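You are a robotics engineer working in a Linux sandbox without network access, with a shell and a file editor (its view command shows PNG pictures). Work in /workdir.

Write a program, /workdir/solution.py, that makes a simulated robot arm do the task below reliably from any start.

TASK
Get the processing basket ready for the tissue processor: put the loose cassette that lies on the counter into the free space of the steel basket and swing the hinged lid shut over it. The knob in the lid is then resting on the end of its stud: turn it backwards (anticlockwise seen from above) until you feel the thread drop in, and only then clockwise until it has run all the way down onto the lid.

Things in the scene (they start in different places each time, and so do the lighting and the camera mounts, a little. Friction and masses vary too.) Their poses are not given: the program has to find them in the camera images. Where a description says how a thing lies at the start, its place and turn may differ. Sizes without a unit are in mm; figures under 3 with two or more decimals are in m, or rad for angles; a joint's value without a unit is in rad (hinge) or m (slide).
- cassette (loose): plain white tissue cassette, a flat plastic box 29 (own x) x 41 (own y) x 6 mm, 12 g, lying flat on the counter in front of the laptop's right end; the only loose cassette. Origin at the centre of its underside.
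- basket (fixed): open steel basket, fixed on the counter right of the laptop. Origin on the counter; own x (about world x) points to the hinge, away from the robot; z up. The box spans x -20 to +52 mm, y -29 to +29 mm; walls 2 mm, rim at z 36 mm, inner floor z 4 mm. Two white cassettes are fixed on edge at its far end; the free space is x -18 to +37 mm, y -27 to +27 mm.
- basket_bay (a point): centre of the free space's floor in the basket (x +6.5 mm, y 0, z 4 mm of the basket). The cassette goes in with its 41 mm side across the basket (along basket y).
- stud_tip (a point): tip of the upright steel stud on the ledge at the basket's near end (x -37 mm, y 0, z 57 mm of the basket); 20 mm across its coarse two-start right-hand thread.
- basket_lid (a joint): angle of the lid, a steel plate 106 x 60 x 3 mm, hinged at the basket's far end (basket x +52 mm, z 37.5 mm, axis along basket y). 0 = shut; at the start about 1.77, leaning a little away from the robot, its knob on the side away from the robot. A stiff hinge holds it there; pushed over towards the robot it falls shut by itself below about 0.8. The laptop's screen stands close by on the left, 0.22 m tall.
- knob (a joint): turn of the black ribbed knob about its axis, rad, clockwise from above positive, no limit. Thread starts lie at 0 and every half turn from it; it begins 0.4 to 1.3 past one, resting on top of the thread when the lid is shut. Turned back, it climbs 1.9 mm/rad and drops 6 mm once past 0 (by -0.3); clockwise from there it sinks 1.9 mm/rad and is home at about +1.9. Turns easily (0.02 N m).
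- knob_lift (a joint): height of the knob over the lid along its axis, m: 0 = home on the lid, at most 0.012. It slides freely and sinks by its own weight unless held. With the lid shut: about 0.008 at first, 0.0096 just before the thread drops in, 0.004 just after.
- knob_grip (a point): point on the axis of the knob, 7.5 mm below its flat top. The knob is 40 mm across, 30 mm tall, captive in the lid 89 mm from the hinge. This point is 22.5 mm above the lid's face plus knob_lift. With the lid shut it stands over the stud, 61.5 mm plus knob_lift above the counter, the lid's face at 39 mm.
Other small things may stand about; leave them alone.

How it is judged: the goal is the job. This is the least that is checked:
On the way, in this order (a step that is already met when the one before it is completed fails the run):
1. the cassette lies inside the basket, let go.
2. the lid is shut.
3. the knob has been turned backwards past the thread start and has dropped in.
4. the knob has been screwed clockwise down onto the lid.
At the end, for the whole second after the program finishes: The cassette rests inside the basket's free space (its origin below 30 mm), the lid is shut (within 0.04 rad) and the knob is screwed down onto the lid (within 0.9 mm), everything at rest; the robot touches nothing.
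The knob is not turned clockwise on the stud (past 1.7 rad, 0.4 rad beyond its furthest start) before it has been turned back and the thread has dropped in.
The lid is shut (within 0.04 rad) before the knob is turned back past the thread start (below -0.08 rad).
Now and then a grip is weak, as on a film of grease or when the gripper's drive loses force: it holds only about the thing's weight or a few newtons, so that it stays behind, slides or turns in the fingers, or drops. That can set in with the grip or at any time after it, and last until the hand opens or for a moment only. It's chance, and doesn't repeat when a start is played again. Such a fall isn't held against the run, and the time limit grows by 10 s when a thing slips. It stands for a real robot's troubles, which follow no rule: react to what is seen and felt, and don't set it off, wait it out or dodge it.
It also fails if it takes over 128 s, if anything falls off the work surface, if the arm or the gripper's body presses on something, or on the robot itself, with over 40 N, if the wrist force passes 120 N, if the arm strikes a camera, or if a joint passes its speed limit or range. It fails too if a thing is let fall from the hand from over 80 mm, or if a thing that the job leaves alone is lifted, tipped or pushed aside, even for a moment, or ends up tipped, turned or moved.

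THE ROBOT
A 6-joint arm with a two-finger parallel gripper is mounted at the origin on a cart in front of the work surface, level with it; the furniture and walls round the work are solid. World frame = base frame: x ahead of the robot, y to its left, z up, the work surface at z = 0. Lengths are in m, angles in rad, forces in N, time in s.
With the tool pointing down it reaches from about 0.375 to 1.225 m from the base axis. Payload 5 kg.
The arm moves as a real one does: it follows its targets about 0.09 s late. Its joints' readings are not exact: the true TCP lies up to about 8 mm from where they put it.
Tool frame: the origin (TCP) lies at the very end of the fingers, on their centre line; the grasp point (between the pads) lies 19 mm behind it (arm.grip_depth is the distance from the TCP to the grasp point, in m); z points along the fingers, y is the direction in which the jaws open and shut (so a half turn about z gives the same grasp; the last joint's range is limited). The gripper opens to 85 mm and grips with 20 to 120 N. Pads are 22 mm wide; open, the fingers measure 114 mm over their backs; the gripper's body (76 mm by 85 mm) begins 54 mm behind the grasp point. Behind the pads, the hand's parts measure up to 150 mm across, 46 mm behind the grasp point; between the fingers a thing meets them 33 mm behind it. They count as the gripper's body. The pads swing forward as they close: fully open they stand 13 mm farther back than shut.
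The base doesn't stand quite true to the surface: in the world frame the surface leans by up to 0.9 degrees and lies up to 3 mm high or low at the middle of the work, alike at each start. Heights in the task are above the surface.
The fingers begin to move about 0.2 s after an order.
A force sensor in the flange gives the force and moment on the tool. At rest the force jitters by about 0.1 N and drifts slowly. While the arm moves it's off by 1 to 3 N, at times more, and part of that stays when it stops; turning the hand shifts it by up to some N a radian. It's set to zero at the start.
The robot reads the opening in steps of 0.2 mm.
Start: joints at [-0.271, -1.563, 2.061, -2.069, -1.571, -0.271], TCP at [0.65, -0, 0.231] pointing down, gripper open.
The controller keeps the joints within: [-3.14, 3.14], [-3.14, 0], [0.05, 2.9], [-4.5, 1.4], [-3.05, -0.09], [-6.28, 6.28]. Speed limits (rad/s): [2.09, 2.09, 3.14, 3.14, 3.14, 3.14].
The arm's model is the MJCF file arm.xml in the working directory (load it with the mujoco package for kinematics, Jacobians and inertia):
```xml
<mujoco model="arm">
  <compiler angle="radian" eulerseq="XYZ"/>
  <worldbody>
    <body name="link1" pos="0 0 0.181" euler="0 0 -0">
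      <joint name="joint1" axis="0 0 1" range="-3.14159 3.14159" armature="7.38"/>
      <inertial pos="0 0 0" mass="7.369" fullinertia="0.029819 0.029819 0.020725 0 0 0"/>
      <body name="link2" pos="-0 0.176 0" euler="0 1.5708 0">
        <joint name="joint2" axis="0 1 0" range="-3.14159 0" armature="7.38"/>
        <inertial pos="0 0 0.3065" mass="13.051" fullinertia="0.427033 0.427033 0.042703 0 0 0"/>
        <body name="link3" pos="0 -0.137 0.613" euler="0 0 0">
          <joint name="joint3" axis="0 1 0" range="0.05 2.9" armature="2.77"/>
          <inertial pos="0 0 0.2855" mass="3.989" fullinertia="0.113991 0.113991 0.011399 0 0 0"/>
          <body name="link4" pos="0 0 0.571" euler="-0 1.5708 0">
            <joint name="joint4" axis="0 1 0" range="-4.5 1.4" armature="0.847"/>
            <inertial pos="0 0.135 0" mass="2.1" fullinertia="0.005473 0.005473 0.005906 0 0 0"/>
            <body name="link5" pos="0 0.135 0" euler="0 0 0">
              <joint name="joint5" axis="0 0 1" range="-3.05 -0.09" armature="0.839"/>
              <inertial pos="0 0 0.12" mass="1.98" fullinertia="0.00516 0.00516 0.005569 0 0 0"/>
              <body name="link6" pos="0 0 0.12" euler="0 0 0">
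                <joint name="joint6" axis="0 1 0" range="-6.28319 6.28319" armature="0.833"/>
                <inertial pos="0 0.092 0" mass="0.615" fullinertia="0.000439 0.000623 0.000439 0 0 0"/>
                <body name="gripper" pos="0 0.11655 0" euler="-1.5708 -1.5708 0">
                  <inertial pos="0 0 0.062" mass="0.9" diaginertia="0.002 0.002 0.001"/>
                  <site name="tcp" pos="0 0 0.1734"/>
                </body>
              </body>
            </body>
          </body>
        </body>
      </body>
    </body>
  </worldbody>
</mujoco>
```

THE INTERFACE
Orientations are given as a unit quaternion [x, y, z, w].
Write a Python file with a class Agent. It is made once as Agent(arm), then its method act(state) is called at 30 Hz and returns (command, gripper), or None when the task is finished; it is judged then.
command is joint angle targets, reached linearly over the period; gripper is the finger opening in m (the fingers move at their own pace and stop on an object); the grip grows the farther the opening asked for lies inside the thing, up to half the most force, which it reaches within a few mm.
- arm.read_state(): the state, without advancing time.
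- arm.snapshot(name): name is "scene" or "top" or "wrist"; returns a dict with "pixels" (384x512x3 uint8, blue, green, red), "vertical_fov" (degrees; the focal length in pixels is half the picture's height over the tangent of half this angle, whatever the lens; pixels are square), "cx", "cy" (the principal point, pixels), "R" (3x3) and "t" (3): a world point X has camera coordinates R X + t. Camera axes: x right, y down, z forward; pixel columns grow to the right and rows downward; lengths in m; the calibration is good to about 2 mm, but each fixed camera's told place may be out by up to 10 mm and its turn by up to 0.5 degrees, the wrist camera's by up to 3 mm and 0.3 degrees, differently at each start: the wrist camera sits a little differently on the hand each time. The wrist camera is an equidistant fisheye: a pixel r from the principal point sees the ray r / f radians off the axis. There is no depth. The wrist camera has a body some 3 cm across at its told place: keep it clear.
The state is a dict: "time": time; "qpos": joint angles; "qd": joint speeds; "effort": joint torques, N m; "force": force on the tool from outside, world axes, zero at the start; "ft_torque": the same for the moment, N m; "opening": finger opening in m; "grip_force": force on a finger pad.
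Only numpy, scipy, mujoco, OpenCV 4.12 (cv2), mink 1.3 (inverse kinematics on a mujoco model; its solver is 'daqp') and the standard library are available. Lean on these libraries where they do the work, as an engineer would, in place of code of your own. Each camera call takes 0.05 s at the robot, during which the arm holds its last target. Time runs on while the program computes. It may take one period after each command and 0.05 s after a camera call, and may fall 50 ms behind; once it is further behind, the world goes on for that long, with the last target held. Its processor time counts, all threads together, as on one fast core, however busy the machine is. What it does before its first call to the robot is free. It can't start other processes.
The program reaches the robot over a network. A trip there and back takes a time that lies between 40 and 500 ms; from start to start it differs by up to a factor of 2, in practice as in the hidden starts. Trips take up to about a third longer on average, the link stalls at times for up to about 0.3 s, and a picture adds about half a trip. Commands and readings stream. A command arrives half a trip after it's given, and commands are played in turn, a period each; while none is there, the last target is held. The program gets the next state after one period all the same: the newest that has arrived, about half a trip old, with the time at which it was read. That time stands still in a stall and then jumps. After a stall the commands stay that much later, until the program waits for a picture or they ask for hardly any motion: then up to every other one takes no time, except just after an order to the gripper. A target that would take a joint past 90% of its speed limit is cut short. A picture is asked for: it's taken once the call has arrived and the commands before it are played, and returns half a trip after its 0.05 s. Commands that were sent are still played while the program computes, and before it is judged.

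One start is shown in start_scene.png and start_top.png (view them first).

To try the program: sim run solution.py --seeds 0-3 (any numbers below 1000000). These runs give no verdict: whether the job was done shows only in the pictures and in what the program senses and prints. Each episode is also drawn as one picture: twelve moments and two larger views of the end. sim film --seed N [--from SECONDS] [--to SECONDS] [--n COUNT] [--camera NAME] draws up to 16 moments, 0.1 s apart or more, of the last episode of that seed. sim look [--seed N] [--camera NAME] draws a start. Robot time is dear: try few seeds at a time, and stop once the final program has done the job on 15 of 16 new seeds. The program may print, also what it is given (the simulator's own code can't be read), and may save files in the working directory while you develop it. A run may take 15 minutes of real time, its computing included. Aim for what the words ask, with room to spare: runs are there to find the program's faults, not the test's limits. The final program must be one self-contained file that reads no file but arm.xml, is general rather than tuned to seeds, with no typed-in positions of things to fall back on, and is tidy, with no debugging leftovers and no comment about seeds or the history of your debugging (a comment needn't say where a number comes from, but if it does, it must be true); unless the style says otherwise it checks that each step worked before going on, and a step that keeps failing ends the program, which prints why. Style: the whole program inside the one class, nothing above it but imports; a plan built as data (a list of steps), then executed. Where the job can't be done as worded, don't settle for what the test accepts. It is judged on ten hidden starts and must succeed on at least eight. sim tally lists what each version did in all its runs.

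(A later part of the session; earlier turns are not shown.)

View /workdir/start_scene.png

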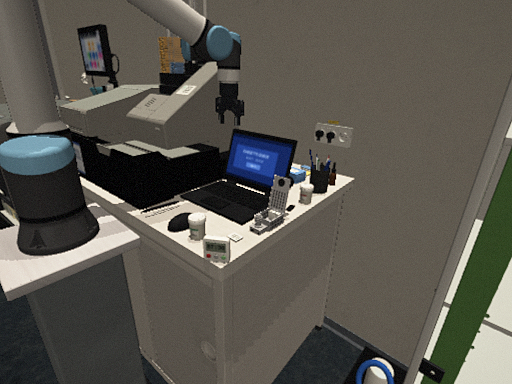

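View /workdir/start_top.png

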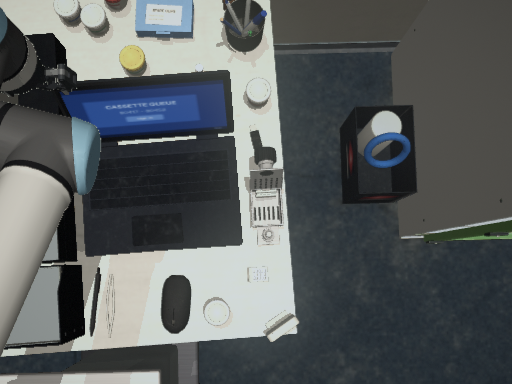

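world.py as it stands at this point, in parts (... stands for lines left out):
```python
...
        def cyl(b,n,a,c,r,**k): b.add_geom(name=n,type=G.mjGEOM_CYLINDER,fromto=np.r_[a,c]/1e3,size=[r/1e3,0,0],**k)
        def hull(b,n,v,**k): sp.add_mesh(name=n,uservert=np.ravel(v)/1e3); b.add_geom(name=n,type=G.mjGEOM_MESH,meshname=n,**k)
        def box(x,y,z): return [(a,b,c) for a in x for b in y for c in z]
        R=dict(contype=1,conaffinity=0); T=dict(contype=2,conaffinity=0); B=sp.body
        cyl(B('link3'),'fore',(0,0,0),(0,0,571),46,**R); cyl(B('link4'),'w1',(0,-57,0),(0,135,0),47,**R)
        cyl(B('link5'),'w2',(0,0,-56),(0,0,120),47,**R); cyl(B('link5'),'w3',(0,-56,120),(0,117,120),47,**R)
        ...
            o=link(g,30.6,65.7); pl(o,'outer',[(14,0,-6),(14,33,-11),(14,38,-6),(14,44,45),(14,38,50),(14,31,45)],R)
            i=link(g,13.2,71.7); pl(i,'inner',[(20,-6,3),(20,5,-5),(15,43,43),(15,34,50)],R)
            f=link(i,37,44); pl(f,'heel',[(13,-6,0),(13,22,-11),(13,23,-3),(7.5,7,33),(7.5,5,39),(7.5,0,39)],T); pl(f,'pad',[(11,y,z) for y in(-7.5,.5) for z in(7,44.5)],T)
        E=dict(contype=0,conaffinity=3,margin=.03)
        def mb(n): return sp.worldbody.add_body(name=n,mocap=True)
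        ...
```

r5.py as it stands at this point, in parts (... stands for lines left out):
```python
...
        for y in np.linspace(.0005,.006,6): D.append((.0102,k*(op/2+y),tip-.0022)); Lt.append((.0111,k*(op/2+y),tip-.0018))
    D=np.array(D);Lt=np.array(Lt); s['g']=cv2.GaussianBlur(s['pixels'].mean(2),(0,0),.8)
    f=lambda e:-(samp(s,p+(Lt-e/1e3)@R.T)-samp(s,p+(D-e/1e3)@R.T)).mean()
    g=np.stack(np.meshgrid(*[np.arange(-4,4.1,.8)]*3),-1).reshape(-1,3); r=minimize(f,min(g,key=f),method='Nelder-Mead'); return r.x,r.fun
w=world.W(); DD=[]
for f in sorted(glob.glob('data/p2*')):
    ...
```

```bash
cd /workdir; cat > solution.py <<'E'
from itertools import product

import cv2
import mink
import mujoco
import numpy as np
from scipy.interpolate import make_interp_spline
from scipy.ndimage import map_coordinates, uniform_filter1d
from scipy.optimize import minimize
from scipy.spatial.transform import Rotation


class Agent:
    """Loads the cassette into the basket, shuts the lid and screws the knob down.

    The cassette printer stands in the way of the robot's shoulder, so the base cannot turn far
    enough to hold the hand upright over the work. The hand leans in from the laptop's side
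    instead, and its poses are chosen against a clearance model of the arm and the cell.

    A pose is (x, y, z, bearing, lean, roll): the TCP, the compass direction from the TCP to the
    wrist, the hand's angle from upright, and its turn about its own axis (0: jaws level, camera
    on top). Shapes are given in mm; everything else is in m, rad, N and s.
    """

    class StepFailed(Exception):
        """A step did not do what it should; the message says why."""

    RATE = 30
    MM = 1e-3
    UP = np.array([0, 0, 1.0, 0, 0, 0])

    BASE_LIMIT = -0.650        # joint 1; the shoulder meets the printer at about -0.66
    WRIST_OFFSET = 0.174       # of the wrist centre, sideways from the base axis
    HAND_LENGTH = 0.290        # wrist centre to TCP
    JOINT_SPEED = 0.65 * np.array([2.09, 2.09, 3.14, 3.14, 3.14, 3.14])
    TIGHT, ROOMY = 0.003, 0.012  # the least clearance accepted, and the most worth seeking

    CASSETTE = (41, 29, 6)
    HINGE = np.array([52, 0, 37.5])
    LAPTOP_CORNER = np.array([394, -325, 0])  # in the cell model
    LEAD = 0.0019              # of the thread, m/rad
    KNOB_FREE, KNOB_HELD = 0.052, 0.038  # finger openings

    def __init__(self, arm):
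        cv2.setNumThreads(1)
        self.arm = arm
        spec = mujoco.MjSpec.from_file("arm.xml")
        self.chain = mink.Configuration(spec.compile())
        self.tcp_task = mink.FrameTask("tcp", "site", position_cost=1.0, orientation_cost=1.0)
        self.model = self.build_clearance_model(spec)
        self.data = mujoco.MjData(self.model)

        self.state = self.joints = self.pose = None
        self.opening = 0.085
        self.camera_shift = np.zeros(3)  # true minus told place of the wrist camera, tool axes
        self.load = None                 # cassette's place and turn in the tool frame, if moved
        self.top_view = self.corner = self.basket = self.lid_angle = None
        self.cassette = self.knob = self.stroke = None

        # A step that fails sends the plan back to "retry" (by default to itself).
        self.plan = [
            dict(name="survey the counter", do=self.survey, tries=2),
            dict(name="find the cassette", do=self.find_cassette, tries=2),
            dict(name="slide the cassette within reach", do=self.stage_cassette, tries=3,
                 retry="find the cassette"),
            dict(name="pick the cassette up", do=self.pick_cassette, tries=4,
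                 retry="find the cassette"),
            dict(name="put the cassette into the basket", do=self.place_cassette, tries=3,
                 retry="find the cassette"),
            dict(name="shut the lid", do=self.shut_lid, tries=2),
            dict(name="centre the hand on the knob", do=self.centre_on_knob, tries=2),
            dict(name="turn the knob back until it drops in", do=self.find_thread, tries=2),
            dict(name="screw the knob down", do=self.screw_down, tries=2),
            dict(name="withdraw", do=self.withdraw, tries=2),
        ]
        self.commands = self.execute()

    def act(self, state):
        self.state = state
        return next(self.commands, None)

    def execute(self):
        self.joints = np.array(self.state["qpos"])
        place, turn = self.tool_frame(self.joints)
        self.pose = np.r_[place, np.arctan2(turn[1, 0], turn[0, 0]) + np.pi, 0, 0]
        names = [step["name"] for step in self.plan]
        failures = dict.fromkeys(names, 0)
        index = 0
        while index < len(self.plan):
            step, name = self.plan[index], names[index]
            try:
                yield from step["do"]()
                index += 1
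            except self.StepFailed as why:
                failures[name] += 1
                if failures[name] == step["tries"]:
                    print(f"Giving up: could not {name}: {why}")
                    return
                print(f"Trying again to {name}: {why}")
                index = names.index(step.get("retry", name))
        print("Done: cassette in the basket, lid shut, knob screwed down")

    # ------------------------------------------------------------------ steps: survey

    def survey(self):
        """Find the basket, the laptop's corner and the clutter; calibrate the wrist camera."""
        top = self.top_view = yield from self.look("top")
        middle = top["eye"] + top["R"][2] * (0.004 - top["eye"][2]) / top["R"][2, 2]
        slots = [self.rectangle(25, 3) + (6, y) for y in np.linspace(-22.5, 22.5, 6)]
        rough, score = self.scan([top], middle, 0.25, slots, np.linspace(-0.2, 0.2, 5), dark=True)
        self.require(score > 0.3, "no basket in the top picture")
        self.basket, self.lid_angle = rough - (0, 0, 0.004, 0), 1.77
        self.place_basket()

        yield from self.move(self.pose + (-0.03, -0.05, 0.08, 0, 0, 0), margin=None, speed=0.3)
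        yield from self.travel(self.basket_view())
        views = [(yield from self.look())]
        self.corner = self.LAPTOP_CORNER * self.MM
        yield from self.travel(self.counter_view())
        views.append((yield from self.look()))
        self.calibrate_camera(views)
        self.fit_basket(views, slots)
        self.fit_cell(views)
        top["eye"] = top["eye"] + self.basket[:3] + (0, 0, 0.004) - rough[:3]
        self.find_clutter([top, views[1]])

    def calibrate_camera(self, views):
        """Find where the wrist camera really sits from the outline of the dark finger pads."""
        half = self.state["opening"] / 2 / self.MM
        tip = self.pad_reach(self.state["opening"]) / self.MM
        pairs = []
        for side, u in product((1, -1), np.linspace(0, 1, 6)):
            inner, gap = side * (half + 0.3), side * (half - 0.7)
            back = side * (half + 0.5 + 5.5 * u)
            pairs += [[(16 * u - 8, inner, tip - 0.3), (16 * u - 8, gap, tip + 0.3)],
                      [(-11, inner, tip - 4 - 12 * u), (-11, gap, tip - 4 - 12 * u)],
                      [(10.2, back, tip - 2.2), (11.1, back, tip - 1.8)]]
        pairs = np.array(pairs) * self.MM

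        def match(shift):
            return np.mean([self.contrast(v, v["tcp"] + (pairs - shift) @ v["turn"].T, False)
                            for v in views])

        starts = product(np.linspace(-0.003, 0.003, 5), repeat=3)
        shift, score = self.refine(match, starts, [self.MM] * 3)
        self.require(score > 0.1 and np.abs(shift).max() < 0.007, "the finger pads are not seen")
        self.camera_shift = self.camera_shift + shift
        for view in views:
            view["eye"] = view["eye"] + view["turn"] @ shift

    def fit_basket(self, views, slots):
        """Fit the basket's pose and the lid's angle to their dark slots and holes."""
        def spots(centres, *offsets):
            return [[c, np.add(c, np.multiply(o, s))]
                    for c, o, s in product(centres, offsets, (1, -1))]

        rows = (-22.5, -13.5, -4.5, 4.5)
        body = np.array(
            spots(product(np.linspace(-4, 16, 6), rows, [4.3]), (0, 3, 0))
            + [[(6 + 11.5 * s, y, 4.3), (6 + 13.5 * s, y, 4.3)] for y in rows for s in (1, -1)]
            + spots(product(range(-12, 37, 8), [-27], (12.5, 24.5)), (3, 0, 0), (0, 0, 6)))
        lid = np.array(
            spots(product(np.linspace(-57.5, -10, 6), range(-20, 21, 10), [-1.5]),
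                  (4.7, 0, 0), (0, 3, 0))
            + [[(x * r - 89, y * r, -1.5) for r in (10.5, 12.5)] for x, y in self.circle(1)])

        def match(p):
            pairs = self.from_basket(np.r_[body, self.from_lid(lid, p[4])], p[:4])
            return self.contrast(views[0], pairs)

        floor, _ = self.scan(views[:1], self.basket[:3] + (0, 0, 0.004), 0.035, slots[:4],
                             self.basket[3] + np.linspace(-0.1, 0.1, 11), dark=True)
        ray = (views[0]["eye"] - floor[:3]) / (views[0]["eye"] - floor[:3])[2]
        starts = [np.r_[floor[:3] + ray * z + (0, y, -0.004), floor[3], angle] for y, z, angle in
                  product((-0.009, 0, 0.009), np.linspace(-0.01, 0.01, 7), np.linspace(1.65, 1.89, 9))]
        best, score = self.refine(match, starts, [self.MM] * 3 + [0.02] * 2)
        self.require(score > 0.15, "the open basket is not seen from the wrist")
        self.basket, self.lid_angle = best[:4], best[4]
        self.place_basket()

    def fit_cell(self, views):
        """Shift the model of the furniture onto the laptop's corner as the wrist sees it."""
        front, side = np.array([-0.047, 1, 0]), np.array([1, 0.047, 0])
        pairs = np.array([[along * d + across * s + (0, 0, 18) for s in (0.8, -0.8)]
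                          for along, across in ((front, side), (side, front))
                          for d in range(5, 60, 4)]) * self.MM
        height = self.basket[2]
        best, score = self.refine(
            lambda p: np.mean([self.contrast(v, pairs + np.r_[p, height]) for v in views]),
            self.corner[:2] + list(product(np.linspace(-0.012, 0.012, 9), repeat=2)), [self.MM] * 2)
        self.require(score > 0.1, "the laptop's corner is not where the cell model has it")
        self.corner = np.r_[best, height]
        self.put("cell", self.corner - self.LAPTOP_CORNER * self.MM)

    def find_clutter(self, views):
        """Enter the specimen jar and the mouse into the clearance model if they are near."""
        drop = np.array([0, 0, 0.057])
        jar, score = self.scan(views, self.corner + drop + (-0.09, 0.02, 0), 0.12,
                               [self.circle(23.5)], [0], any_shade=True)
        if score > 0.2:
            self.put("jar", jar[:3] - drop)
        drop = np.array([0, 0, 0.015])
        mouse, score = self.scan(views[:1], self.corner + drop + (-0.1, 0.13, 0), 0.12,
                                 [self.circle(1) * (57, 31)], np.linspace(-0.6, 0.6, 7),
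                                 dark=True, step=0.003)
        if score > 0.3:
            self.put("mouse", mouse[:3] - drop, Rotation.from_euler("z", mouse[3]))

    # ------------------------------------------------------------------ steps: cassette

    def find_cassette(self):
        """Search the counter in front of the laptop's right end."""
        self.load = None
        yield from self.travel(self.counter_view())
        views = [(yield from self.look())]
        rough, _ = self.scan(views, self.corner + (-0.065, -0.005, 0.005), 0.085,
                             [self.rectangle(40, 29)], np.arange(0, np.pi, 0.1))
        self.cassette = rough - (0, 0, 0.005, 0)
        yield from self.inspect_cassette()

    def inspect_cassette(self):
        """Measure the cassette's place and heading from close by."""
        yield from self.travel(self.view_of(self.cassette[:3], (0.55, 0.7, 0.85), 0.07, 0.055))
        view = yield from self.look()
        found, score = self.scan([view], self.cassette[:3] + (0, 0, 0.005), 0.02,
                                 [self.rectangle(40, 29)], np.arange(0, np.pi, 0.05))
        self.require(score > 0.2, "the cassette is not seen")
        self.cassette = found - (0, 0, 0.005, 0)

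    def stage_cassette(self):
        """Slide and turn the cassette under a fingertip until the jaws fit across its width."""
        if self.best_grasp(self.cassette)[0] > 2 * self.TIGHT:
            return
        goal = self.choose_stage()
        for _ in range(5):
            yield from self.slide(*self.choose_slide(goal))
            yield from self.inspect_cassette()
            if self.best_grasp(self.cassette)[0] > 1.5 * self.TIGHT:
                return
        raise self.StepFailed("the cassette does not come to lie where it can be gripped")

    def best_grasp(self, cassette, skews=(0, -0.1, 0.1)):
        """Clearance and pose of the best grasp across the width, pads down on the counter."""
        options = []
        for skew, spare in product(skews, (0, 0.1)):
            bearing = cassette[3] % np.pi + skew
            edge = cassette[:3] - 0.002 * self.heading(bearing)
            pose = self.pose_on(edge, bearing, 0, 0.042, spare)
            options.append((min(self.room(pose, 0.042), self.ROOMY) - 0.01 * abs(skew), pose))
        return max(options, key=lambda option: option[0])

    def choose_stage(self):
        """The spot and heading with most room both to turn the cassette and to grip it."""
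        def merit(spot):
            turning = [self.room(self.pose_on(spot[:3] + (0, 0, 0.006), b, 0, 0.008), 0.008)
                       for b in (0.25, 0.35, 0.7, 0.8)]
            room = min(self.best_grasp(spot, [0])[0], self.cassette_room(spot) - 0.01)
            return room + 0.001 * np.sum(np.greater(turning, 2 * self.TIGHT))

        spots = product(np.linspace(-0.09, -0.05, 4), np.linspace(-0.02, 0.055, 6), (0.55, 0.7))
        return max((np.r_[self.corner + (x, y, 0), b] for x, y, b in spots), key=merit)

    def choose_slide(self, goal):
        """Start pose, end pose and finger opening of the slide that gets nearest the goal."""
        top = self.cassette[:3] + (0, 0, 0.006)
        wanted = (goal[3] - self.cassette[3] + np.pi / 2) % np.pi - np.pi / 2
        spin = Rotation.from_euler("z", self.cassette[3])
        spots = [spin.apply((x, y, 0)) for x, y in product((-0.016, -0.008, 0, 0.008, 0.016),
                                                           (-0.01, 0, 0.01))]
        spots = [s for s in spots if s @ self.heading(self.BASE_LIMIT + np.pi / 2) > -0.002]
        bearings = np.arange(0.15, 1.11, 0.08)
        ends = [b for b in bearings if self.room(
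            self.pose_on(goal[:3] + (0, 0, 0.006), b, 0, 0.008), 0.008) > 2 * self.TIGHT]
        self.require(ends, "there is no room on the counter to turn the cassette")

        # Both fingertips can turn the cassette; one rolled corner only draws it, but fits
        # where they do not.
        options = []
        for spot, bearing, (roll, opening) in product(spots, bearings, ((0, 0.008), (-0.4, 0))):
            start = self.pose_on(top + spot, bearing, roll, opening)
            room = self.room(start, opening)
            if room > self.TIGHT:
                for share in (1, 0.6):
                    turn = np.clip(bearing + wanted, ends[0], ends[-1]) - bearing
                    turn = share * turn + (1 - share) * (goal[3] - bearing)
                    gain = 0 if roll else turn
                    cost = abs(wanted - gain) + 12 * np.linalg.norm(spot) - 50 * min(room, self.ROOMY)
                    options.append((cost, start, spot, turn, gain, opening))
        for _, start, spot, turn, gain, opening in sorted(options, key=lambda o: o[0])[:40]:
            point = goal[:3] + Rotation.from_euler("z", gain).apply(spot)
            end = self.pose_on(np.r_[point[:2], top[2]], start[3] + turn, start[5], opening)
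            path = self.slide_path(start, end, opening)
            if all(self.room(pose, opening) > self.TIGHT for pose in path):
                return start, end, opening
        raise self.StepFailed("no fingertip reaches the cassette past the printer and the basket")

    def slide_path(self, start, end, opening):
        """Poses that carry the fingertips' lowest point straight from start to end."""
        a, b = (p[:3] + self.lowest_point(p, opening) for p in (start, end))
        return [self.pose_on(a + u * (b - a), start[3] + u * u * (end[3] - start[3]), start[5], opening)
                for u in np.linspace(0, 1, 13)]

    def slide(self, start, end, opening):
        self.opening = opening
        yield from self.travel(start + 0.003 * self.UP, descent=0.015)
        rise = yield from self.touch_down(0.006)
        self.cassette[2] += rise + 0.003
        press = (rise + 0.003 - 0.0007) * self.UP
        yield from self.move(*(pose + press for pose in self.slide_path(start, end, opening)),
                             speed=0.06, margin=None)
        turn = 0 if start[5] else end[3] - start[3]
        a, b = (p[:3] + self.lowest_point(p, opening) for p in (start, end))
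        place = b + Rotation.from_euler("z", turn).apply(self.cassette[:3] - a)
        self.cassette = np.r_[place, self.cassette[3] + turn]

    def pick_cassette(self):
        _, grasp = self.best_grasp(self.cassette)
        self.opening = 0.042
        yield from self.travel(grasp + 0.003 * self.UP, descent=0.02)
        rise = yield from self.touch_down(0.006)
        self.cassette[2] += rise + 0.003
        yield from self.move(grasp + (rise + 0.003 + 0.0016) * self.UP, margin=None)
        yield from self.grip(0.024)
        turn = self.attitude(self.pose).inv()
        self.load = (turn.apply(self.cassette[:3] - self.pose[:3]),
                     turn * Rotation.from_euler("z", self.pose[3]))
        yield from self.move(self.pose + 0.02 * self.UP, speed=0.06, margin=None)
        yield from self.settle()
        if not self.holding():
            yield from self.grip(0.042)
            raise self.StepFailed("the cassette is not between the fingers")

    def holding(self):
        return abs(self.state["opening"] - self.CASSETTE[1] * self.MM) < 0.0035

    def choose_release(self):
        """The deepest pose that has the cassette across the bay, as square and level as can be."""
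        def cost(option):
            _, z, skew, tip = option
            return z + 25 * skew + 12 * abs(tip)

        options = product((9.5, 7), range(28, 50, 2), np.arange(0, 0.5, 0.08), (0, -0.1, 0.1, -0.2))
        for x, z, skew, tip in sorted(options, key=cost):
            pose = np.r_[0, 0, 0, self.basket[3] + np.pi / 2 - skew, self.pose[4] + tip, 0]
            pose[:3] = self.from_basket((x, 0, z)) - self.attitude(pose).apply(self.load[0])
            if self.room(pose, 0.036) > self.TIGHT:
                return pose
        raise self.StepFailed("the hand has no room over the basket")

    def place_cassette(self):
        yield from self.travel(self.choose_release(), descent=0.02)
        yield from self.settle()
        yield from self.grip(0.036)
        self.load = None
        yield from self.travel(self.view_of(self.from_basket((8, 0, 4)), (1.2, 1.35), 0.06, 0.09))
        view = yield from self.look()
        found, score = self.scan([view], self.from_basket((9.5, 0, 9)), 0.014,
                                 [self.rectangle(40, 29)], np.arange(0, np.pi, 0.1))
        self.require(score > 0.15, "the cassette is not seen on the basket's floor")

    # ------------------------------------------------------------------ steps: lid

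    def shut_lid(self):
        """Push the lid over from behind, below the knob, until it falls shut."""
        def push_pose(angle, attitude):
            pose = np.r_[0, 0, 0, attitude]
            pad = self.from_basket(self.from_lid((-48, 26, 22), angle))
            pose[:3] = pad + self.attitude(pose).apply((0, 0, 0.01))
            return pose

        def room(angle, attitude):
            self.place_basket(angle)
            return self.room(push_pose(angle, attitude), 0)

        angles = np.linspace(self.lid_angle, 0.25, 9)
        options = []
        for roll in (0, -0.5):
            attitudes = list(product(np.arange(0.8, 1.6, 0.12), np.arange(0.8, 1.3, 0.1), [roll]))
            first, last = (max(attitudes, key=lambda a: min(room(x, a) for x in part))
                           for part in (angles[[0, 2]], angles[[6, 8]]))
            arc = list(zip(angles, np.linspace(first, last, len(angles))))
            options.append((min(room(*point) for point in arc), arc))
        clearance, arc = max(options, key=lambda option: option[0])
        self.place_basket()
        self.require(clearance > self.TIGHT, "the hand has no room behind the lid")

        self.opening = 0
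        yield from self.travel(push_pose(*arc[0]), approach=(0, 0.035, 0.01))
        yield from self.move(*(push_pose(*point) for point in arc), speed=0.07, margin=None)
        self.place_basket(0)
        yield from self.travel(self.view_of(self.from_basket((-20, 0, 50)), (0.9, 1.1), 0.07, 0.07))
        view = yield from self.look()
        self.knob = self.from_basket((-37, 0, 77))
        self.measure_knob(view)
        self.require(self.knob[2] - self.basket[2] < 0.082, "the lid is not down")

    # ------------------------------------------------------------------ steps: knob

    def knob_pose(self, bearing, lean, sink=0.0):
        """The pose that has the pads on either side of the knob's upper part."""
        pose = np.r_[self.knob - (0, 0, 0.009 + sink), bearing, lean, 0]
        pose[:3] += self.attitude(pose).apply((0, 0, 0.011))
        return pose

    def knob_outline(self, view, top):
        """Point pairs astride the knob's outline: its far top edge and near bottom edge."""
        away = top[:2] - view["eye"][:2]
        return top + self.MM * np.array([[(*(ray * r), 0 if ray @ away > 0 else -21)
                                          for r in (18.7, 20.3)] for ray in self.circle(1, 48)])

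    def measure_knob(self, view):
        """Update the height of the knob's top; returns how far it has sunk."""
        outline = self.knob_outline(view, self.knob)
        (rise,), score = self.refine(lambda p: self.contrast(view, outline + (0, 0, p[0])),
                                     np.arange(-0.009, 0.009, 0.001)[:, None], [self.MM])
        self.require(score > 0.08, "the knob is not seen over the stud")
        self.knob[2] += rise
        return -rise

    def centre_on_knob(self):
        """Choose the widest swing about the knob, and sight the knob from both its ends."""
        swings = []
        for lean in np.arange(0.8, 1.35, 0.06):
            free = []
            for bearing in np.arange(0.2, 1.7, 0.05):
                if self.room(self.knob_pose(bearing, lean, 0.009), self.KNOB_FREE) > 0.004:
                    free.append(bearing)
                elif free:
                    break
            if free:
                swings.append((free[0], free[-1], lean))
        self.require(swings, "the hand has no room at the knob")
        low, high, lean = self.stroke = max(swings, key=lambda s: s[1] - s[0] - 0.4 * s[2])

        self.opening = self.KNOB_FREE
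        yield from self.travel(self.knob_pose(high, lean), descent=0.025)
        views = [(yield from self.look())]
        yield from self.swing(low)
        views.append((yield from self.look()))
        outlines = [self.knob_outline(view, self.knob) for view in views]
        shift, score = self.refine(
            lambda p: np.mean([self.contrast(v, o + p) for v, o in zip(views, outlines)]),
            product((-0.002, 0, 0.002), repeat=3), [self.MM] * 3)
        self.require(score > 0.08 and np.abs(shift).max() < 0.006, "the knob is not over the stud")
        self.knob += shift
        self.measure_knob(views[1])

    def swing(self, bearing, lead=0.0, until=None):
        """Swing the hand about the knob's axis to a bearing, rising by lead per radian."""
        start = self.pose[3]
        path = [self.knob_pose(b, self.stroke[2], lead * (start - b))
                for b in np.linspace(start, bearing, 9)]
        return (yield from self.move(*path[1:], margin=None, until=until,
                                     turn_rate=0.8 if lead else 1.5))

    def release_knob(self):
        """Let go and look, always from the same bearing; returns how far the knob has sunk."""
        yield from self.grip(self.KNOB_FREE)
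        yield from self.swing(self.stroke[0])
        return self.measure_knob((yield from self.look()))

    def find_thread(self):
        """Turn back a stroke at a time, pressing on the knob after each to feel it give."""
        low, high, _ = self.stroke
        for _ in range(int(np.ceil(1.7 / (high - low))) + 1):
            yield from self.grip(self.KNOB_HELD)
            yield from self.swing(high, self.LEAD)
            yield from self.settle()
            rest = self.state["force"][2]
            gave = not (yield from self.move(self.pose - 0.003 * self.UP, speed=0.003, margin=None,
                                             until=lambda: self.state["force"][2] - rest > 3))
            # A knob that slipped down between the fingers is seen to have dropped, but not felt.
            if (yield from self.release_knob()) > (0.0015 if gave else 0.003):
                break
        else:
            raise self.StepFailed("the thread has not dropped in")
        yield from self.grip(self.KNOB_HELD)
        yield from self.swing(low + 0.25, self.LEAD)  # well clear of the thread's start
        self.knob[2] += 0.25 * self.LEAD
        yield from self.grip(self.KNOB_FREE)

    def screw_down(self):
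        """Turn clockwise a stroke at a time until the knob is felt to bind and seen to be down."""
        def twist():
            return self.state["ft_torque"] @ self.tool_frame(self.state["qpos"])[1][:, 2]

        low, high, _ = self.stroke
        for _ in range(int(np.ceil(3.3 / (high - low))) + 1):
            yield from self.swing(high)
            yield from self.grip(self.KNOB_HELD)
            rest = twist()
            bound = yield from self.swing(low, self.LEAD, until=lambda: rest - twist() > 0.2)
            yield from self.release_knob()
            if bound:
                return
        raise self.StepFailed("the knob does not run down onto the lid")

    def withdraw(self):
        yield from self.move(self.pose + 0.06 * self.UP)
        yield from self.settle()
        self.require(self.state["grip_force"] < 0.2, "the fingers still touch something")

    def require(self, condition, why):
        if not condition:
            raise self.StepFailed(why)

    # ------------------------------------------------------------------ motion

    def hold(self, seconds):
        for _ in range(round(seconds * self.RATE)):
            yield self.joints, self.opening

    def grip(self, opening):
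        self.opening = opening
        yield from self.hold(0.5)

    def settle(self, until=None):
        """Wait for the readings to catch up with the commands; True if until() comes first."""
        for _ in range(round(1.5 * self.RATE)):
            yield self.joints, self.opening
            if until and until():
                return True
            if (np.abs(self.state["qpos"] - self.joints).max() < 0.006
                    and np.abs(self.state["qd"]).max() < 0.01):
                break
        return False

    def trajectory(self, poses, speed, turn_rate=1.5):
        """Joint targets, one a period, along the poses with rounded corners; None if out of reach."""
        poses = np.array([self.pose, *poses])
        legs = np.diff(poses, axis=0)
        seconds = np.maximum(np.linalg.norm(legs[:, :3], axis=1) / speed,
                             np.abs(legs[:, 3:]).max(axis=1) / turn_rate)
        ticks = np.r_[0, np.cumsum(seconds * self.RATE + 1e-6)]
        if ticks[-1] < 0.01:
            return np.array([self.joints])
        dense = make_interp_spline(ticks, poses, k=1)(np.arange(-5, ticks[-1] + 6).clip(0, ticks[-1]))
        for width in (7, 5):
            dense = uniform_filter1d(dense, width, axis=0, mode="nearest")
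        path = [self.joints]
        for pose in dense[1:]:
            path.append(self.solve(pose, path[-1]))
            if path[-1] is None:
                return None
        haste = max(1, (np.abs(np.diff(path, axis=0)) * self.RATE / self.JOINT_SPEED).max())
        last = len(path) - 1
        times = np.linspace(0, last, int(np.ceil(last * haste)) + 1)[1:]
        return make_interp_spline(range(last + 1), path)(times)

    def is_clear(self, path, margin):
        """Whether the path keeps the margin, or at least the room it starts with."""
        if path is None or margin is None:
            return path is not None
        now = self.state["opening"]
        goal = now if self.load else self.opening
        closing = np.arange(len(path)) < 0.7 * self.RATE
        widths = np.where(closing, max(now, goal), goal)
        margin = min(margin, self.clearance(self.joints, widths[0]) - 0.0005)
        return all(self.clearance(q, width) > margin for q, width in zip(path, widths))

    def play(self, path, end, until=None):
        """Send the path. Returns True, and holds where it is, as soon as until() is met."""
        for self.joints in path:
            yield self.joints, self.opening
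            if until and until():
                self.pose = self.pose_of(self.joints)
                return True
        self.pose = np.array(end)
        return bool(until) and (yield from self.settle(until))

    def move(self, *poses, speed=0.2, turn_rate=1.5, margin=0.002, until=None):
        path = self.trajectory(poses, speed, turn_rate)
        self.require(self.is_clear(path, margin), "the way is blocked")
        return (yield from self.play(path, poses[-1], until))

    def travel(self, goal, descent=0.0, approach=(0, 0, 0)):
        """Go to a pose, lifting first, by the lowest route that is clear."""
        before = goal + np.r_[approach, 0, 0, 0] + descent * self.UP
        if np.allclose(goal, self.pose, atol=0.01) and not descent:
            return
        near = min(self.room(goal, self.opening), self.room(before, self.opening)) - 0.001
        for margin, lift in product((0.008, 0.002), (0.015, 0.03, 0.05, 0.08, 0.12)):
            high = min(self.pose[2], before[2]) + lift
            poses = [np.r_[p[:2], max(p[2], high), p[3:]] for p in (self.pose, before)]
            path = self.trajectory([*poses, before, goal], np.array([0.15, 0.25, 0.2, 0.07]))
            if self.is_clear(path, max(min(margin, near), 0.002)):
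                yield from self.play(path, goal)
                return
        raise self.StepFailed("there is no clear way for the arm")

    def touch_down(self, depth):
        """Creep down until the pads touch; returns the height of the touch over the start."""
        start = self.pose.copy()
        for tick in range(round((depth / 0.003 + 0.8) * self.RATE)):
            self.pose = start - min(depth, 0.003 * tick / self.RATE) * self.UP
            self.joints = self.solve(self.pose, self.joints)
            yield self.joints, self.opening
            height = self.tool_frame(self.state["qpos"])[0][2] - start[2]
            if self.state["grip_force"] > 0.3 and height < 0.004:
                return height
        raise self.StepFailed("the fingertips touched nothing")

    # ------------------------------------------------------------------ hand geometry

    @staticmethod
    def heading(bearing):
        return np.array([np.cos(bearing), np.sin(bearing), 0])

    @staticmethod
    def attitude(pose):
        return Rotation.from_euler("ZYZ", [pose[3], pose[4] + np.pi, -pose[5]])

    def pose_of(self, joints):
        place, turn = self.tool_frame(joints)
        return np.r_[place, Rotation.from_matrix(turn * (-1, 1, -1)).as_euler("ZYZ")]

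    def tool_frame(self, joints):
        self.chain.update(joints)
        site = self.chain.data.site("tcp")
        return site.xpos.copy(), site.xmat.reshape(3, 3).copy()

    def solve(self, pose, guess):
        """Joint angles for a pose, or None if the arm cannot take it."""
        self.chain.update(guess)
        self.tcp_task.set_target(mink.SE3(np.r_[self.attitude(pose).as_quat(scalar_first=True),
                                                pose[:3]]))
        for _ in range(12):
            step = mink.solve_ik(self.chain, [self.tcp_task], 1.0, "daqp", 1e-7)
            size = np.abs(step).max()
            self.chain.integrate_inplace(step, 0.5 / max(size, 0.5))
            if size < 0.003:
                reached = np.abs(self.tcp_task.compute_error(self.chain)).max() < 1e-4
                return self.chain.q if reached and self.chain.q[0] > self.BASE_LIMIT - 0.002 else None
        return None

    def least_lean(self, place, bearing):
        """The least lean that keeps the shoulder off the printer with the TCP at place."""
        sideways = self.heading(self.BASE_LIMIT + np.pi / 2)
        reach = self.HAND_LENGTH * max(self.heading(bearing) @ sideways, 1e-3)
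        return np.arcsin(np.clip((self.WRIST_OFFSET - place @ sideways) / reach, 0, 1))

    @staticmethod
    def finger_angle(opening):
        """Angle of the fingers' 57.5 mm links from the tool's axis."""
        return np.arcsin((opening / 2 - 0.0057) / 0.0575)

    def pad_reach(self, opening):
        """Tool z of the pads' ends, which draw back as the fingers open."""
        return 0.0575 * (np.cos(self.finger_angle(opening)) - np.cos(self.finger_angle(0)))

    def lowest_point(self, pose, opening):
        """From the TCP to the middle of the pads' lowest edge, or their lowest corner if rolled."""
        side = -np.sign(pose[5]) * (opening / 2 + 0.008)
        return self.attitude(pose).apply((-0.011, side, self.pad_reach(opening)))

    def pose_on(self, point, bearing, roll, opening, spare=0.0):
        """The most upright pose (plus spare lean) that has the pads' lowest point at point."""
        pose = np.r_[point, bearing, 0, roll]
        for _ in range(3):
            pose[4] = self.least_lean(pose[:3], bearing) + spare
            pose[:3] = point - self.lowest_point(pose, opening)
        return pose

    def view_of(self, target, bearings, back, height):
        """A roomy pose, back from the target and above it, that shows it beyond the fingers."""
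        poses = []
        for extra, bearing in product((0, 0.02), bearings):
            place = target + back * self.heading(bearing) + (0, 0, height + extra)
            poses.append(np.r_[place, bearing, max(self.least_lean(place, bearing) + 0.03, 0.6), 0])
        return max(poses, key=lambda pose: min(self.room(pose, self.opening), self.ROOMY)
                   - 0.002 * abs(pose[3] - self.pose[3]))

    def basket_view(self):
        return self.view_of(self.from_basket((-40, 0, 0)), [1.3], 0.095, 0.14)

    def counter_view(self):
        return self.view_of(self.corner + (-0.075, -0.01, 0), [0.8], 0.085, 0.12)

    # ------------------------------------------------------------------ clearance model

    def build_clearance_model(self, spec):
        """Add the outlines of the arm, the hand, the furniture and the things to the arm's model."""
        arm, tips = dict(contype=1, conaffinity=0), dict(contype=2, conaffinity=0)
        solid = dict(contype=0, conaffinity=3, margin=0.025)

        def hull(body, points, kind):
            name = f"hull{len(spec.meshes)}"
            spec.add_mesh(name=name, uservert=np.ravel(list(points)) * self.MM)
            body.add_geom(type=mujoco.mjtGeom.mjGEOM_MESH, meshname=name, **kind)

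        def rod(body, start, end, radius, kind):
            body.add_geom(type=mujoco.mjtGeom.mjGEOM_CYLINDER, size=[radius * self.MM, 0, 0],
                          fromto=np.r_[start, end] * self.MM, **kind)

        def rings(*levels):
            return [(*point, z) for radius, z in levels for point in self.circle(1, 16) * radius]

        def link(parent, side, y, z, kind, *shapes):
            body = parent.add_body(pos=np.array([0, side * y, z]) * self.MM)
            body.add_joint(axis=[side, 0, 0])
            for shape in shapes:
                hull(body, [(s * a, side * b, c) for a, b, c in shape for s in (1, -1)], kind)
            return body

        def thing(name):
            return spec.worldbody.add_body(name=name, mocap=True, pos=[0, 0, -(name != "cell")])

        rod(spec.body("link3"), (0, 0, 0), (0, 0, 571), 48, arm)
        rod(spec.body("link4"), (0, -59, 0), (0, 135, 0), 50, arm)
        rod(spec.body("link5"), (0, 0, -59), (0, 0, 120), 50, arm)
        rod(spec.body("link5"), (0, -59, 120), (0, 117, 120), 47, arm)
        hand = spec.body("gripper")
        hull(hand, [*rings((38, 0), (38, 45)), *product((-21, 21), (-43, 43), (60, 72)),
                    *product((-15, 15), (-20, 20), [100])], arm)
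        rod(hand, (72, -8, 10), (72, -8, 50), 24, arm)  # wrist camera
        for side in (1, -1):
            link(hand, side, 30.6, 65.7, arm, [(14, 0, -6), (14, 33, -11), (14, 38, -6),
                                               (14, 44, 45), (14, 38, 50), (14, 31, 45)])
            inner = link(hand, side, 13.2, 71.7, arm,
                         [(20, -6, 3), (20, 5, -5), (15, 43, 43), (15, 34, 50)])
            link(inner, side, 37, 44, tips, list(product([11], (-7.5, 0.5), (7, 44.5))),
                 [(13, -6, 0), (13, 22, -11), (13, 23, -3), (7.5, 7, 33), (7.5, 5, 39), (7.5, 0, 39)])

        cell = thing("cell")
        hull(cell, product((200, 1000), (-430, 600), (-50, 0)), {**solid, "conaffinity": 1})
        hull(cell, [(x, y, z) for x, y in ((394, -325), (380, -26), (603, -315), (588, -16))
                    for z in (0, 19)], solid)                                 # laptop
        hull(cell, [(x + d, y, z) for d in (-4, 14) for x, y, z in (
            (605, -318, 15), (590, -15, 15), (672, -316, 225), (657, -10, 225))], solid)  # screen
        hull(cell, [(x, y + d, z) for x, y in ((222, -18), (365, -11))
                    for d, z in product((0, 160), (0, 190))], solid)          # printer's tray
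        hull(cell, product((368, 760), (-7, 300), (0, 160)), solid)           # printer's base
        hull(cell, product((385, 590), (50, 300), (160, 330)), solid)         # printer's hood

        basket = thing("basket")
        for xs, ys, top in (((-20, 52), (27, 29), 36), ((-20, 52), (-29, -27), 36),
                            ((-20, -18), (-29, 29), 36), ((37, 52), (-29, 29), 36),
                            ((-56, -20), (-22, 22), 20)):
            hull(basket, product(xs, ys, (0, top)), solid)
        rod(basket, (-37, 0, 0), (-37, 0, 57), 11, solid)
        lid = thing("lid")
        hull(lid, product((-106, 0), (-30, 30), (-1.5, 1.5)), solid)
        rod(lid, (-89, 0, 0), (-89, 0, 42), 20, solid)
        rod(thing("jar"), (0, 0, 0), (0, 0, 61), 27, solid)
        hull(thing("mouse"), rings(((60, 34), 0), ((60, 34), 20), ((38, 20), 37)), solid)
        cassette = spec.worldbody.add_body(name="cassette")
        cassette.add_freejoint()
        hull(cassette, [(*p, z) for p in self.rectangle(41, 29) for z in (0, 6)], tips)
        return spec.compile()

    def put(self, name, place, turn=Rotation.identity()):
        index = self.model.body(name).mocapid[0]
        self.data.mocap_pos[index] = place
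        self.data.mocap_quat[index] = turn.as_quat(scalar_first=True)

    def place_basket(self, lid_angle=None):
        angle = self.lid_angle if lid_angle is None else lid_angle
        self.put("basket", self.basket[:3], Rotation.from_euler("z", self.basket[3]))
        self.put("lid", self.from_basket(self.HINGE), Rotation.from_euler("ZY", [self.basket[3], angle]))

    def from_basket(self, points, basket=None):
        """World positions of points given in mm in the basket's frame."""
        basket = self.basket if basket is None else basket
        return basket[:3] + self.MM * np.asarray(points) @ Rotation.from_euler("z", basket[3]).as_matrix().T

    def from_lid(self, points, angle):
        """Basket coordinates of points given in the lid's frame, both in mm."""
        return self.HINGE + np.asarray(points) @ Rotation.from_euler("y", angle).as_matrix().T

    def clearance(self, joints, opening, cassette=(0, 0, 3, 1, 0, 0, 0)):
        """Least distance from the robot and the cassette to anything they must not touch."""
        if self.load:
            place, turn = self.tool_frame(joints)
            cassette = np.r_[place + turn @ self.load[0],
                             (Rotation.from_matrix(turn) * self.load[1]).as_quat(scalar_first=True)]
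        fold = self.finger_angle(0.0854) - self.finger_angle(opening)
        self.data.qpos[:] = np.concatenate([joints, [fold, fold, -fold] * 2, cassette])
        mujoco.mj_kinematics(self.model, self.data)
        mujoco.mj_collision(self.model, self.data)
        return self.data.contact.dist.min(initial=0.025)

    def room(self, pose, opening):
        """Clearance of a pose; negative if it is out of reach."""
        if pose[4] > 1.4 or pose[4] < self.least_lean(pose[:3], pose[3]) - 0.002:
            return -1
        joints = self.solve(pose, np.array([self.BASE_LIMIT, -1.25, 2.4, -2.4, -2.5, 1.8]))
        return -1 if joints is None else self.clearance(joints, opening)

    def cassette_room(self, spot):
        """Clearance of the cassette lying at a spot, with the arm out of the way."""
        turn = Rotation.from_euler("z", spot[3]).as_quat(scalar_first=True)
        return self.clearance([0, -1.57, 0.1, 0, -1.57, 0], 0, np.r_[spot[:3], turn])

    # ------------------------------------------------------------------ vision

    @staticmethod
    def circle(radius, count=32):
        angles = np.linspace(0, 2 * np.pi, count, endpoint=False)
        return radius * np.c_[np.cos(angles), np.sin(angles)]

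    @staticmethod
    def rectangle(length, width):
        return np.array([(1, 1), (-1, 1), (-1, -1), (1, -1)]) * (length / 2, width / 2)

    def look(self, camera="wrist"):
        """Take a picture; the view has its geometry and a mask of what the hand leaves free."""
        yield from self.hold(0.13)
        shot = self.arm.snapshot(camera)
        self.state = self.arm.read_state()
        grey = cv2.GaussianBlur(shot["pixels"].mean(axis=2, dtype=np.float32), (0, 0), 0.7)
        view = dict(grey=grey, free=np.ones_like(grey), fisheye=camera == "wrist",
                    focal=len(grey) / 2 / np.tan(np.radians(shot["vertical_fov"]) / 2),
                    centre=(shot["cx"], shot["cy"]), R=shot["R"], eye=-shot["R"].T @ shot["t"])
        view["tcp"], view["turn"] = self.tool_frame(self.state["qpos"])
        self.clearance(self.state["qpos"], self.state["opening"])
        hand, cell = self.model.body("gripper").id, self.model.body("cell").id
        for geom in np.flatnonzero((self.model.geom_bodyid > hand) & (self.model.geom_bodyid < cell)):
            mesh = self.model.mesh(self.model.geom_dataid[geom])
            points = self.model.mesh_vert[mesh.vertadr[0]:][:mesh.vertnum[0]]
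            points = self.data.geom_xpos[geom] + points @ self.data.geom_xmat[geom].reshape(3, 3).T
            cv2.fillConvexPoly(view["free"], cv2.convexHull(np.int32(self.project(view, points))), 0)
        view["free"] = cv2.erode(view["free"], np.ones((13, 13)))
        if view["fisheye"]:
            view["eye"] = view["eye"] + view["turn"] @ self.camera_shift
        return view

    @staticmethod
    def project(view, points):
        local = (points - view["eye"]) @ view["R"].T
        radius = np.linalg.norm(local[..., :2], axis=-1) + 1e-12
        scale = np.arctan2(radius, local[..., 2]) / radius if view["fisheye"] else 1 / local[..., 2]
        return view["centre"] + view["focal"] * scale[..., None] * local[..., :2]

    def sample(self, view, points):
        """Grey level at each world point, and whether it is in sight."""
        where = np.moveaxis(self.project(view, points), -1, 0)[::-1]
        return (map_coordinates(view["grey"], where, order=1, mode="nearest"),
                map_coordinates(view["free"], where, order=0))

    def contrast(self, view, pairs, masked=True):
        """Mean contrast over pairs of world points, the first meant dark and the second light."""
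        grey, free = self.sample(view, pairs)
        step = grey[:, 1] - grey[:, 0]
        return np.mean(np.tanh(step / 80) * (free.min(axis=1) if masked else 1))

    @staticmethod
    def refine(match, starts, steps):
        """Parameters and score of the best match, climbing from the best of the starts."""
        start = np.array(max(starts, key=lambda p: match(np.array(p))))
        result = minimize(lambda u: -match(start + u * steps), 0 * start, method="Nelder-Mead",
                          options=dict(initial_simplex=np.eye(len(start) + 1, len(start), -1),
                                       xatol=0.03, fatol=1e-3))
        return start + result.x * steps, -result.fun

    def scan(self, views, centre, reach, shapes, turns, dark=False, any_shade=False, step=0.001):
        """Best (x, y, z, turn) and score of an outline in the level plane round centre.

        Edges count by their direction rather than their strength, so that the faint outline of
        a white thing on the white counter outweighs the hard edge of a shadow.
        """
        def edges(image):
            return cv2.Scharr(image, -1, 1, 0) / 32 + 1j * cv2.Scharr(image, -1, 0, 1) / 32

        size = int(np.linalg.norm(np.vstack(shapes), axis=1).max() * self.MM / step) + 4
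        span = int(reach / step)
        axis = np.arange(-span - size, span + size + 1) * step
        plane = centre + np.stack(np.meshgrid(axis, axis, [0]), axis=-1)[:, :, 0]
        field = 0
        for view in views:
            grey, free = self.sample(view, plane)
            slope = edges(np.log(grey + 10))
            slope = free * slope / np.hypot(np.abs(slope), 0.012)
            field = field + (slope ** 2 if any_shade else slope) / len(views)

        best = (None, -np.inf)
        for turn in turns:
            stencil = np.zeros((8 * size + 4,) * 2, np.float32)
            spin = Rotation.from_euler("z", turn).as_matrix()[:2, :2] * self.MM / step
            cv2.fillPoly(stencil, [np.int32((s @ spin.T + size) * 4 + 2) for s in shapes], 1)
            slope = edges(cv2.resize(stencil, None, fx=0.25, fy=0.25, interpolation=cv2.INTER_AREA))
            kernel = slope ** 2 / (np.abs(slope) + 1e-9) if any_shade else -slope if dark else slope
            scores = cv2.matchTemplate(*(np.float32(np.dstack([a.real, a.imag])) for a in (field, kernel)),
                                       cv2.TM_CCORR) / np.abs(slope).sum()
            _, score, _, spot = cv2.minMaxLoc(scores)
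            if score > best[1]:
                best = (np.r_[centre[:2] + (np.array(spot) - span) * step, centre[2], turn], score)
        return best
E
cat > wrap.txt <<'E'

import pickle, time, os
_Base = Agent
class _Arm:
    def __init__(s, arm, o): s.arm=arm; s.o=o
    def read_state(s): return s.arm.read_state()
    def snapshot(s, n):
        w=s.arm.snapshot(n); s.o.last=dict(w); return w
class Agent(_Base):
    def __init__(s, arm):
        s.id='data/R%d'%(time.time()*1000%1e10); os.makedirs(s.id); s.n=0; s.tag=0; s.f=open(s.id+'/log.txt','w',buffering=1); s.ev=open(s.id+'/ev.txt','w',buffering=1)
        np.set_printoptions(precision=4,suppress=True,linewidth=200)
        super().__init__(_Arm(arm,s)); print(s.id)
        for i,st in enumerate(s.plan): st['do']=s.tagged(i,st['name'],st['do'])
        s.plan=s.plan[:STOP]
    def say(s,*a):
        print('%.1f'%s.state['time'],*a,file=s.ev)
        if VERB: print('%.1f'%s.state['time'],*a)
    def tagged(s,i,name,f):
        def g(): s.tag=i; s.say('==',name,'cpu %.1f'%time.process_time()); yield from f()
        return g
    def act(s,st):
        r=super().act(st)
        if r is not None: s.f.write(' '.join('%.5f'%v for v in [st['time'],*st['qpos'],*st['effort'],*st['force'],*st['ft_torque'],st['opening'],*r[0],r[1],st['grip_force'],s.tag])+'\n')
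        return r
    def look(s,camera='wrist'):
        v=yield from super().look(camera); v['n']=s.n
        pickle.dump({**v,'grey':None,'free':v['free']>0,'pixels':s.last['pixels'],'tag':s.tag,'st':s.state},open(s.id+'/v%02d.pkl'%s.n,'wb')); s.n+=1; return v
    def scan(s,views,centre,reach,shapes,turns,**k):
        r=super().scan(views,centre,reach,shapes,turns,**k); s.say('scan',[v['n'] for v in views],r[0],'%.2f'%r[1])
        for v in views:
            for sh in shapes: pickle.dump((v['n'],s.project(v,s.from_basket(np.c_[sh,0*sh[:,0]],r[0]))),open(s.id+'/ov.pkl','ab'))
        return r
    def contrast(s,v,p,masked=True): s.cs[v['n']]=(v,p); return super().contrast(v,p,masked)
    def refine(s,m,a,b):
        s.cs={}; r=_Base.refine(m,a,b); m(r[0]); s.say('refine',list(s.cs),r[0],'%.2f'%r[1])
        for n,(v,p) in s.cs.items(): pickle.dump((n,s.project(v,p[:,0] if len(p)>200 else p.mean(1))),open(s.id+'/ov.pkl','ab'))
        return r
def _spy(n,gen=False):
    f=getattr(_Base,n,None)
    def g(s,*a,**k): r=f(s,*a,**k); s.say(n,r); return r
    def h(s,*a,**k): r=yield from f(s,*a,**k); s.say(n,r,s.knob if s.knob is not None else '',np.array(s.stroke) if n=='centre_on_knob' else ''); return r
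    setattr(Agent,n,h if gen else g)
for _n in ('choose_stage','choose_slide','choose_release'): _spy(_n)
for _n in ('touch_down','release_knob','centre_on_knob','knob_gives'): _spy(_n,True)
E
cat > mk.sh <<'E'
(cat solution.py wrap.txt; echo "STOP=${1:-99}; VERB=${2:-1}") > dev.py
E
cat > sheet.py <<'E'
import sys,glob,pickle,cv2,numpy as np
def load(d):
    V=[pickle.load(open(f,'rb')) for f in sorted(glob.glob(d+'/v*.pkl'))]; O=[]
    try:
        f=open(d+'/ov.pkl','rb')
        while 1: O.append(pickle.load(f))
    except Exception: pass
    return V,O
def draw(v,O,k=1.0):
    im=cv2.resize(v['pixels'],None,fx=k,fy=k,interpolation=cv2.INTER_CUBIC)
    for n,p in O:
        if n==v['n']:
            for x in p: cv2.circle(im,tuple(np.int32((x+.5)*k)),1,(0,0,255),-1)
    cv2.drawContours(im,[np.int32(c*k) for c in cv2.findContours(np.uint8(~v['free']),0,2)[0]],-1,(0,120,0))
    cv2.putText(im,'%d t%d'%(v['n'],v['tag']),(4,16),0,.6,(0,255,255)); return im
def tile(a,n,f='m.png'):
    a=a+[a[0]*0]*(-len(a)%n); cv2.imwrite(f,np.vstack([np.hstack(a[i:i+n]) for i in range(0,len(a),n)]))
if __name__=='__main__':
    D=sorted(glob.glob('data/R*')); a=[]
    for d in eval('D[%s]'%sys.argv[1]):
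        V,O=load(d); a+=[draw(v,O) for v in eval('V[%s]'%(sys.argv[2] if len(sys.argv)>2 else ':'))]
    tile(a,4)
E
cat > mock.py <<'E'
"""Kinematic dry run: perception replaced by ground truth, every command checked for clearance."""
import sys,time,numpy as np,world,solution
from solution import Agent,Rotation
np.set_printoptions(precision=3,suppress=True,linewidth=200)
class M(Agent):
    def look(s,camera='wrist'):
        yield from s.hold(.6); return dict(eye=np.array([.36,-.32,1.4]),R=np.diag([1,-1,-1.]))
    def scan(s,views,centre,reach,shapes,turns,**k):
        if len(shapes)>1: return s.B+[0,0,.004,0],1
        if s.step>=4: return np.r_[centre,1.57],1
        return (s.C if s.cassette is None else s.cassette)+[0,0,.005,0],1
    def calibrate_camera(s,v): pass
    def fit_basket(s,*a): pass
    def fit_cell(s,v): pass
    def find_clutter(s,v): s.put('jar',s.J); s.put('mouse',s.Mo)
    def contrast(s,*a): return 0
    def refine(s,m,a,b): return np.zeros(len(b)),1
    def touch_down(s,d):
        yield from s.hold(1.4); s.pose=s.pose-.003*s.UP; s.joints=s.solve(s.pose,s.joints); return -.003
    def slide(s,a,b,o): s.sl.append((int(np.degrees(a[3])),int(np.degrees(b[3])),int(np.degrees(a[4])),float(a[5]))); yield from super().slide(a,b,o)
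    def find_thread(s):
        yield from s.swing(s.stroke[1],s.LEAD); yield from s.swing(s.stroke[0])
    def screw_down(s): yield from s.hold(.03)
rng=np.random.default_rng(int(sys.argv[2]) if len(sys.argv)>2 else 0)
for i in eval(sys.argv[1]):
    a=M(None); j=world.wp(world.J[i]); a.J=np.r_[j+(np.array([.365,-.32])-j)*.04,0]; a.Mo=[.27,-.17,0]; a.sl=[]
    a.B=np.r_[world.wp(world.S[i])+[.035,.002],0,rng.uniform(-.1,.1)]; a.C=np.r_[world.wp(world.C[i]),0,rng.uniform(0,np.pi)]
    def tag(k,f):
        def g(): a.step=k; yield from f()
        return g
    for k,st in enumerate(a.plan): st['do']=tag(k,st['do'])
    st={'time':0,'qpos':np.array([-0.271, -1.563, 2.061, -2.069, -1.571, -0.271]),'qd':np.zeros(6),'force':np.zeros(3),'ft_torque':np.zeros(3),'opening':.085,'grip_force':0}
    T=np.zeros(len(a.plan)); cl=np.full(len(a.plan),25.); cpu=0; q1=0; v=0
    while 1:
        t=time.process_time(); r=a.act(st); cpu+=time.process_time()-t
        if r is None: break
        v=max(v,np.abs(r[0]-st['qpos']).max()*30); st['time']+=1/30
        st['qpos']=r[0]; st['opening']+=np.clip((.029 if a.step in(3,4) and r[1]<.029 else r[1])-st['opening'],-.005,.005); T[a.step]+=1/30; q1=min(q1,r[0][0])
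        if T.sum()>2: cl[a.step]=min(cl[a.step],1e3*a.clearance(r[0],st['opening']))
    print(i,'T',T.round(0),'cl',cl.round(0),'cpu %.1f q1 %.3f v %.1f'%(cpu,q1,v),a.sl,a.cassette,np.array(a.stroke))
E
python mock.py "range(6)"
```

```text
Trying again to put the cassette into the basket: the hand has no room over the basket
Trying again to put the cassette into the basket: the hand has no room over the basket
Giving up: could not put the cassette into the basket: the hand has no room over the basket
0 T [ 5.  7.  5. 12.  0.  0.  0.  0.  0.  0.] cl [25. 21. 16. 12. 25. 25. 25. 25. 25. 25.] cpu 1.3 q1 -0.650 v 2.0 [(26, 18, 58, 0.0)] [ 0.331 -0.27   0.     0.7  ] None
Trying again to slide the cassette within reach: no fingertip reaches the cassette past the printer and the basket
Trying again to slide the cassette within reach: no fingertip reaches the cassette past the printer and the basket
Giving up: could not slide the cassette within reach: no fingertip reaches the cassette past the printer and the basket
1 T [5. 7. 0. 0. 0. 0. 0. 0. 0. 0.] cl [25. 19. 25. 25. 25. 25. 25. 25. 25. 25.] cpu 1.1 q1 -0.639 v 1.6 [] [ 0.349 -0.394  0.     0.052] None
Trying again to put the cassette into the basket: the hand has no room over the basket
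Trying again to put the cassette into the basket: the hand has no room over the basket
Giving up: could not put the cassette into the basket: the hand has no room over the basket
2 T [ 5.  7.  9. 12.  0.  0.  0.  0.  0.  0.] cl [25. 21.  8. 11. 25. 25. 25. 25. 25. 25.] cpu 1.5 q1 -0.650 v 2.0 [(31, 45, 62, 0.0), (17, 45, 54, 0.0)] [ 0.331 -0.27   0.     3.588] None
Trying again to put the cassette into the basket: the hand has no room over the basket
Trying again to put the cassette into the basket: the hand has no room over the basket
Giving up: could not put the cassette into the basket: the hand has no room over the basket
3 T [ 5.  7. 13. 12.  0.  0.  0.  0.  0.  0.] cl [25. 21.  8. 12. 25. 25. 25. 25. 25. 25.] cpu 1.4 q1 -0.650 v 2.0 [(22, 45, 55, 0.0), (17, 45, 54, 0.0), (17, 45, 54, 0.0)] [ 0.331 -0.27   0.     3.652] None
Trying again to put the cassette into the basket: the hand has no room over the basket
Trying again to put the cassette into the basket: the hand has no room over the basket
Giving up: could not put the cassette into the basket: the hand has no room over the basket
4 T [ 5.  7. 13. 12.  0.  0.  0.  0.  0.  0.] cl [25. 21. 11.  9. 25. 25. 25. 25. 25. 25.] cpu 2.9 q1 -0.650 v 1.9 [(36, 40, 66, 0.0), (22, 40, 55, 0.0), (22, 40, 55, 0.0)] [ 0.331 -0.285  0.     3.658] None
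Trying again to put the cassette into the basket: the hand has no room over the basket
Trying again to put the cassette into the basket: the hand has no room over the basket
Giving up: could not put the cassette into the basket: the hand has no room over the basket
5 T [ 5.  7.  5. 12.  0.  0.  0.  0.  0.  0.] cl [25. 21.  8. 10. 25. 25. 25. 25. 25. 25.] cpu 2.5 q1 -0.650 v 2.0 [(31, 45, 65, 0.0)] [ 0.331 -0.27   0.     0.249] None
```

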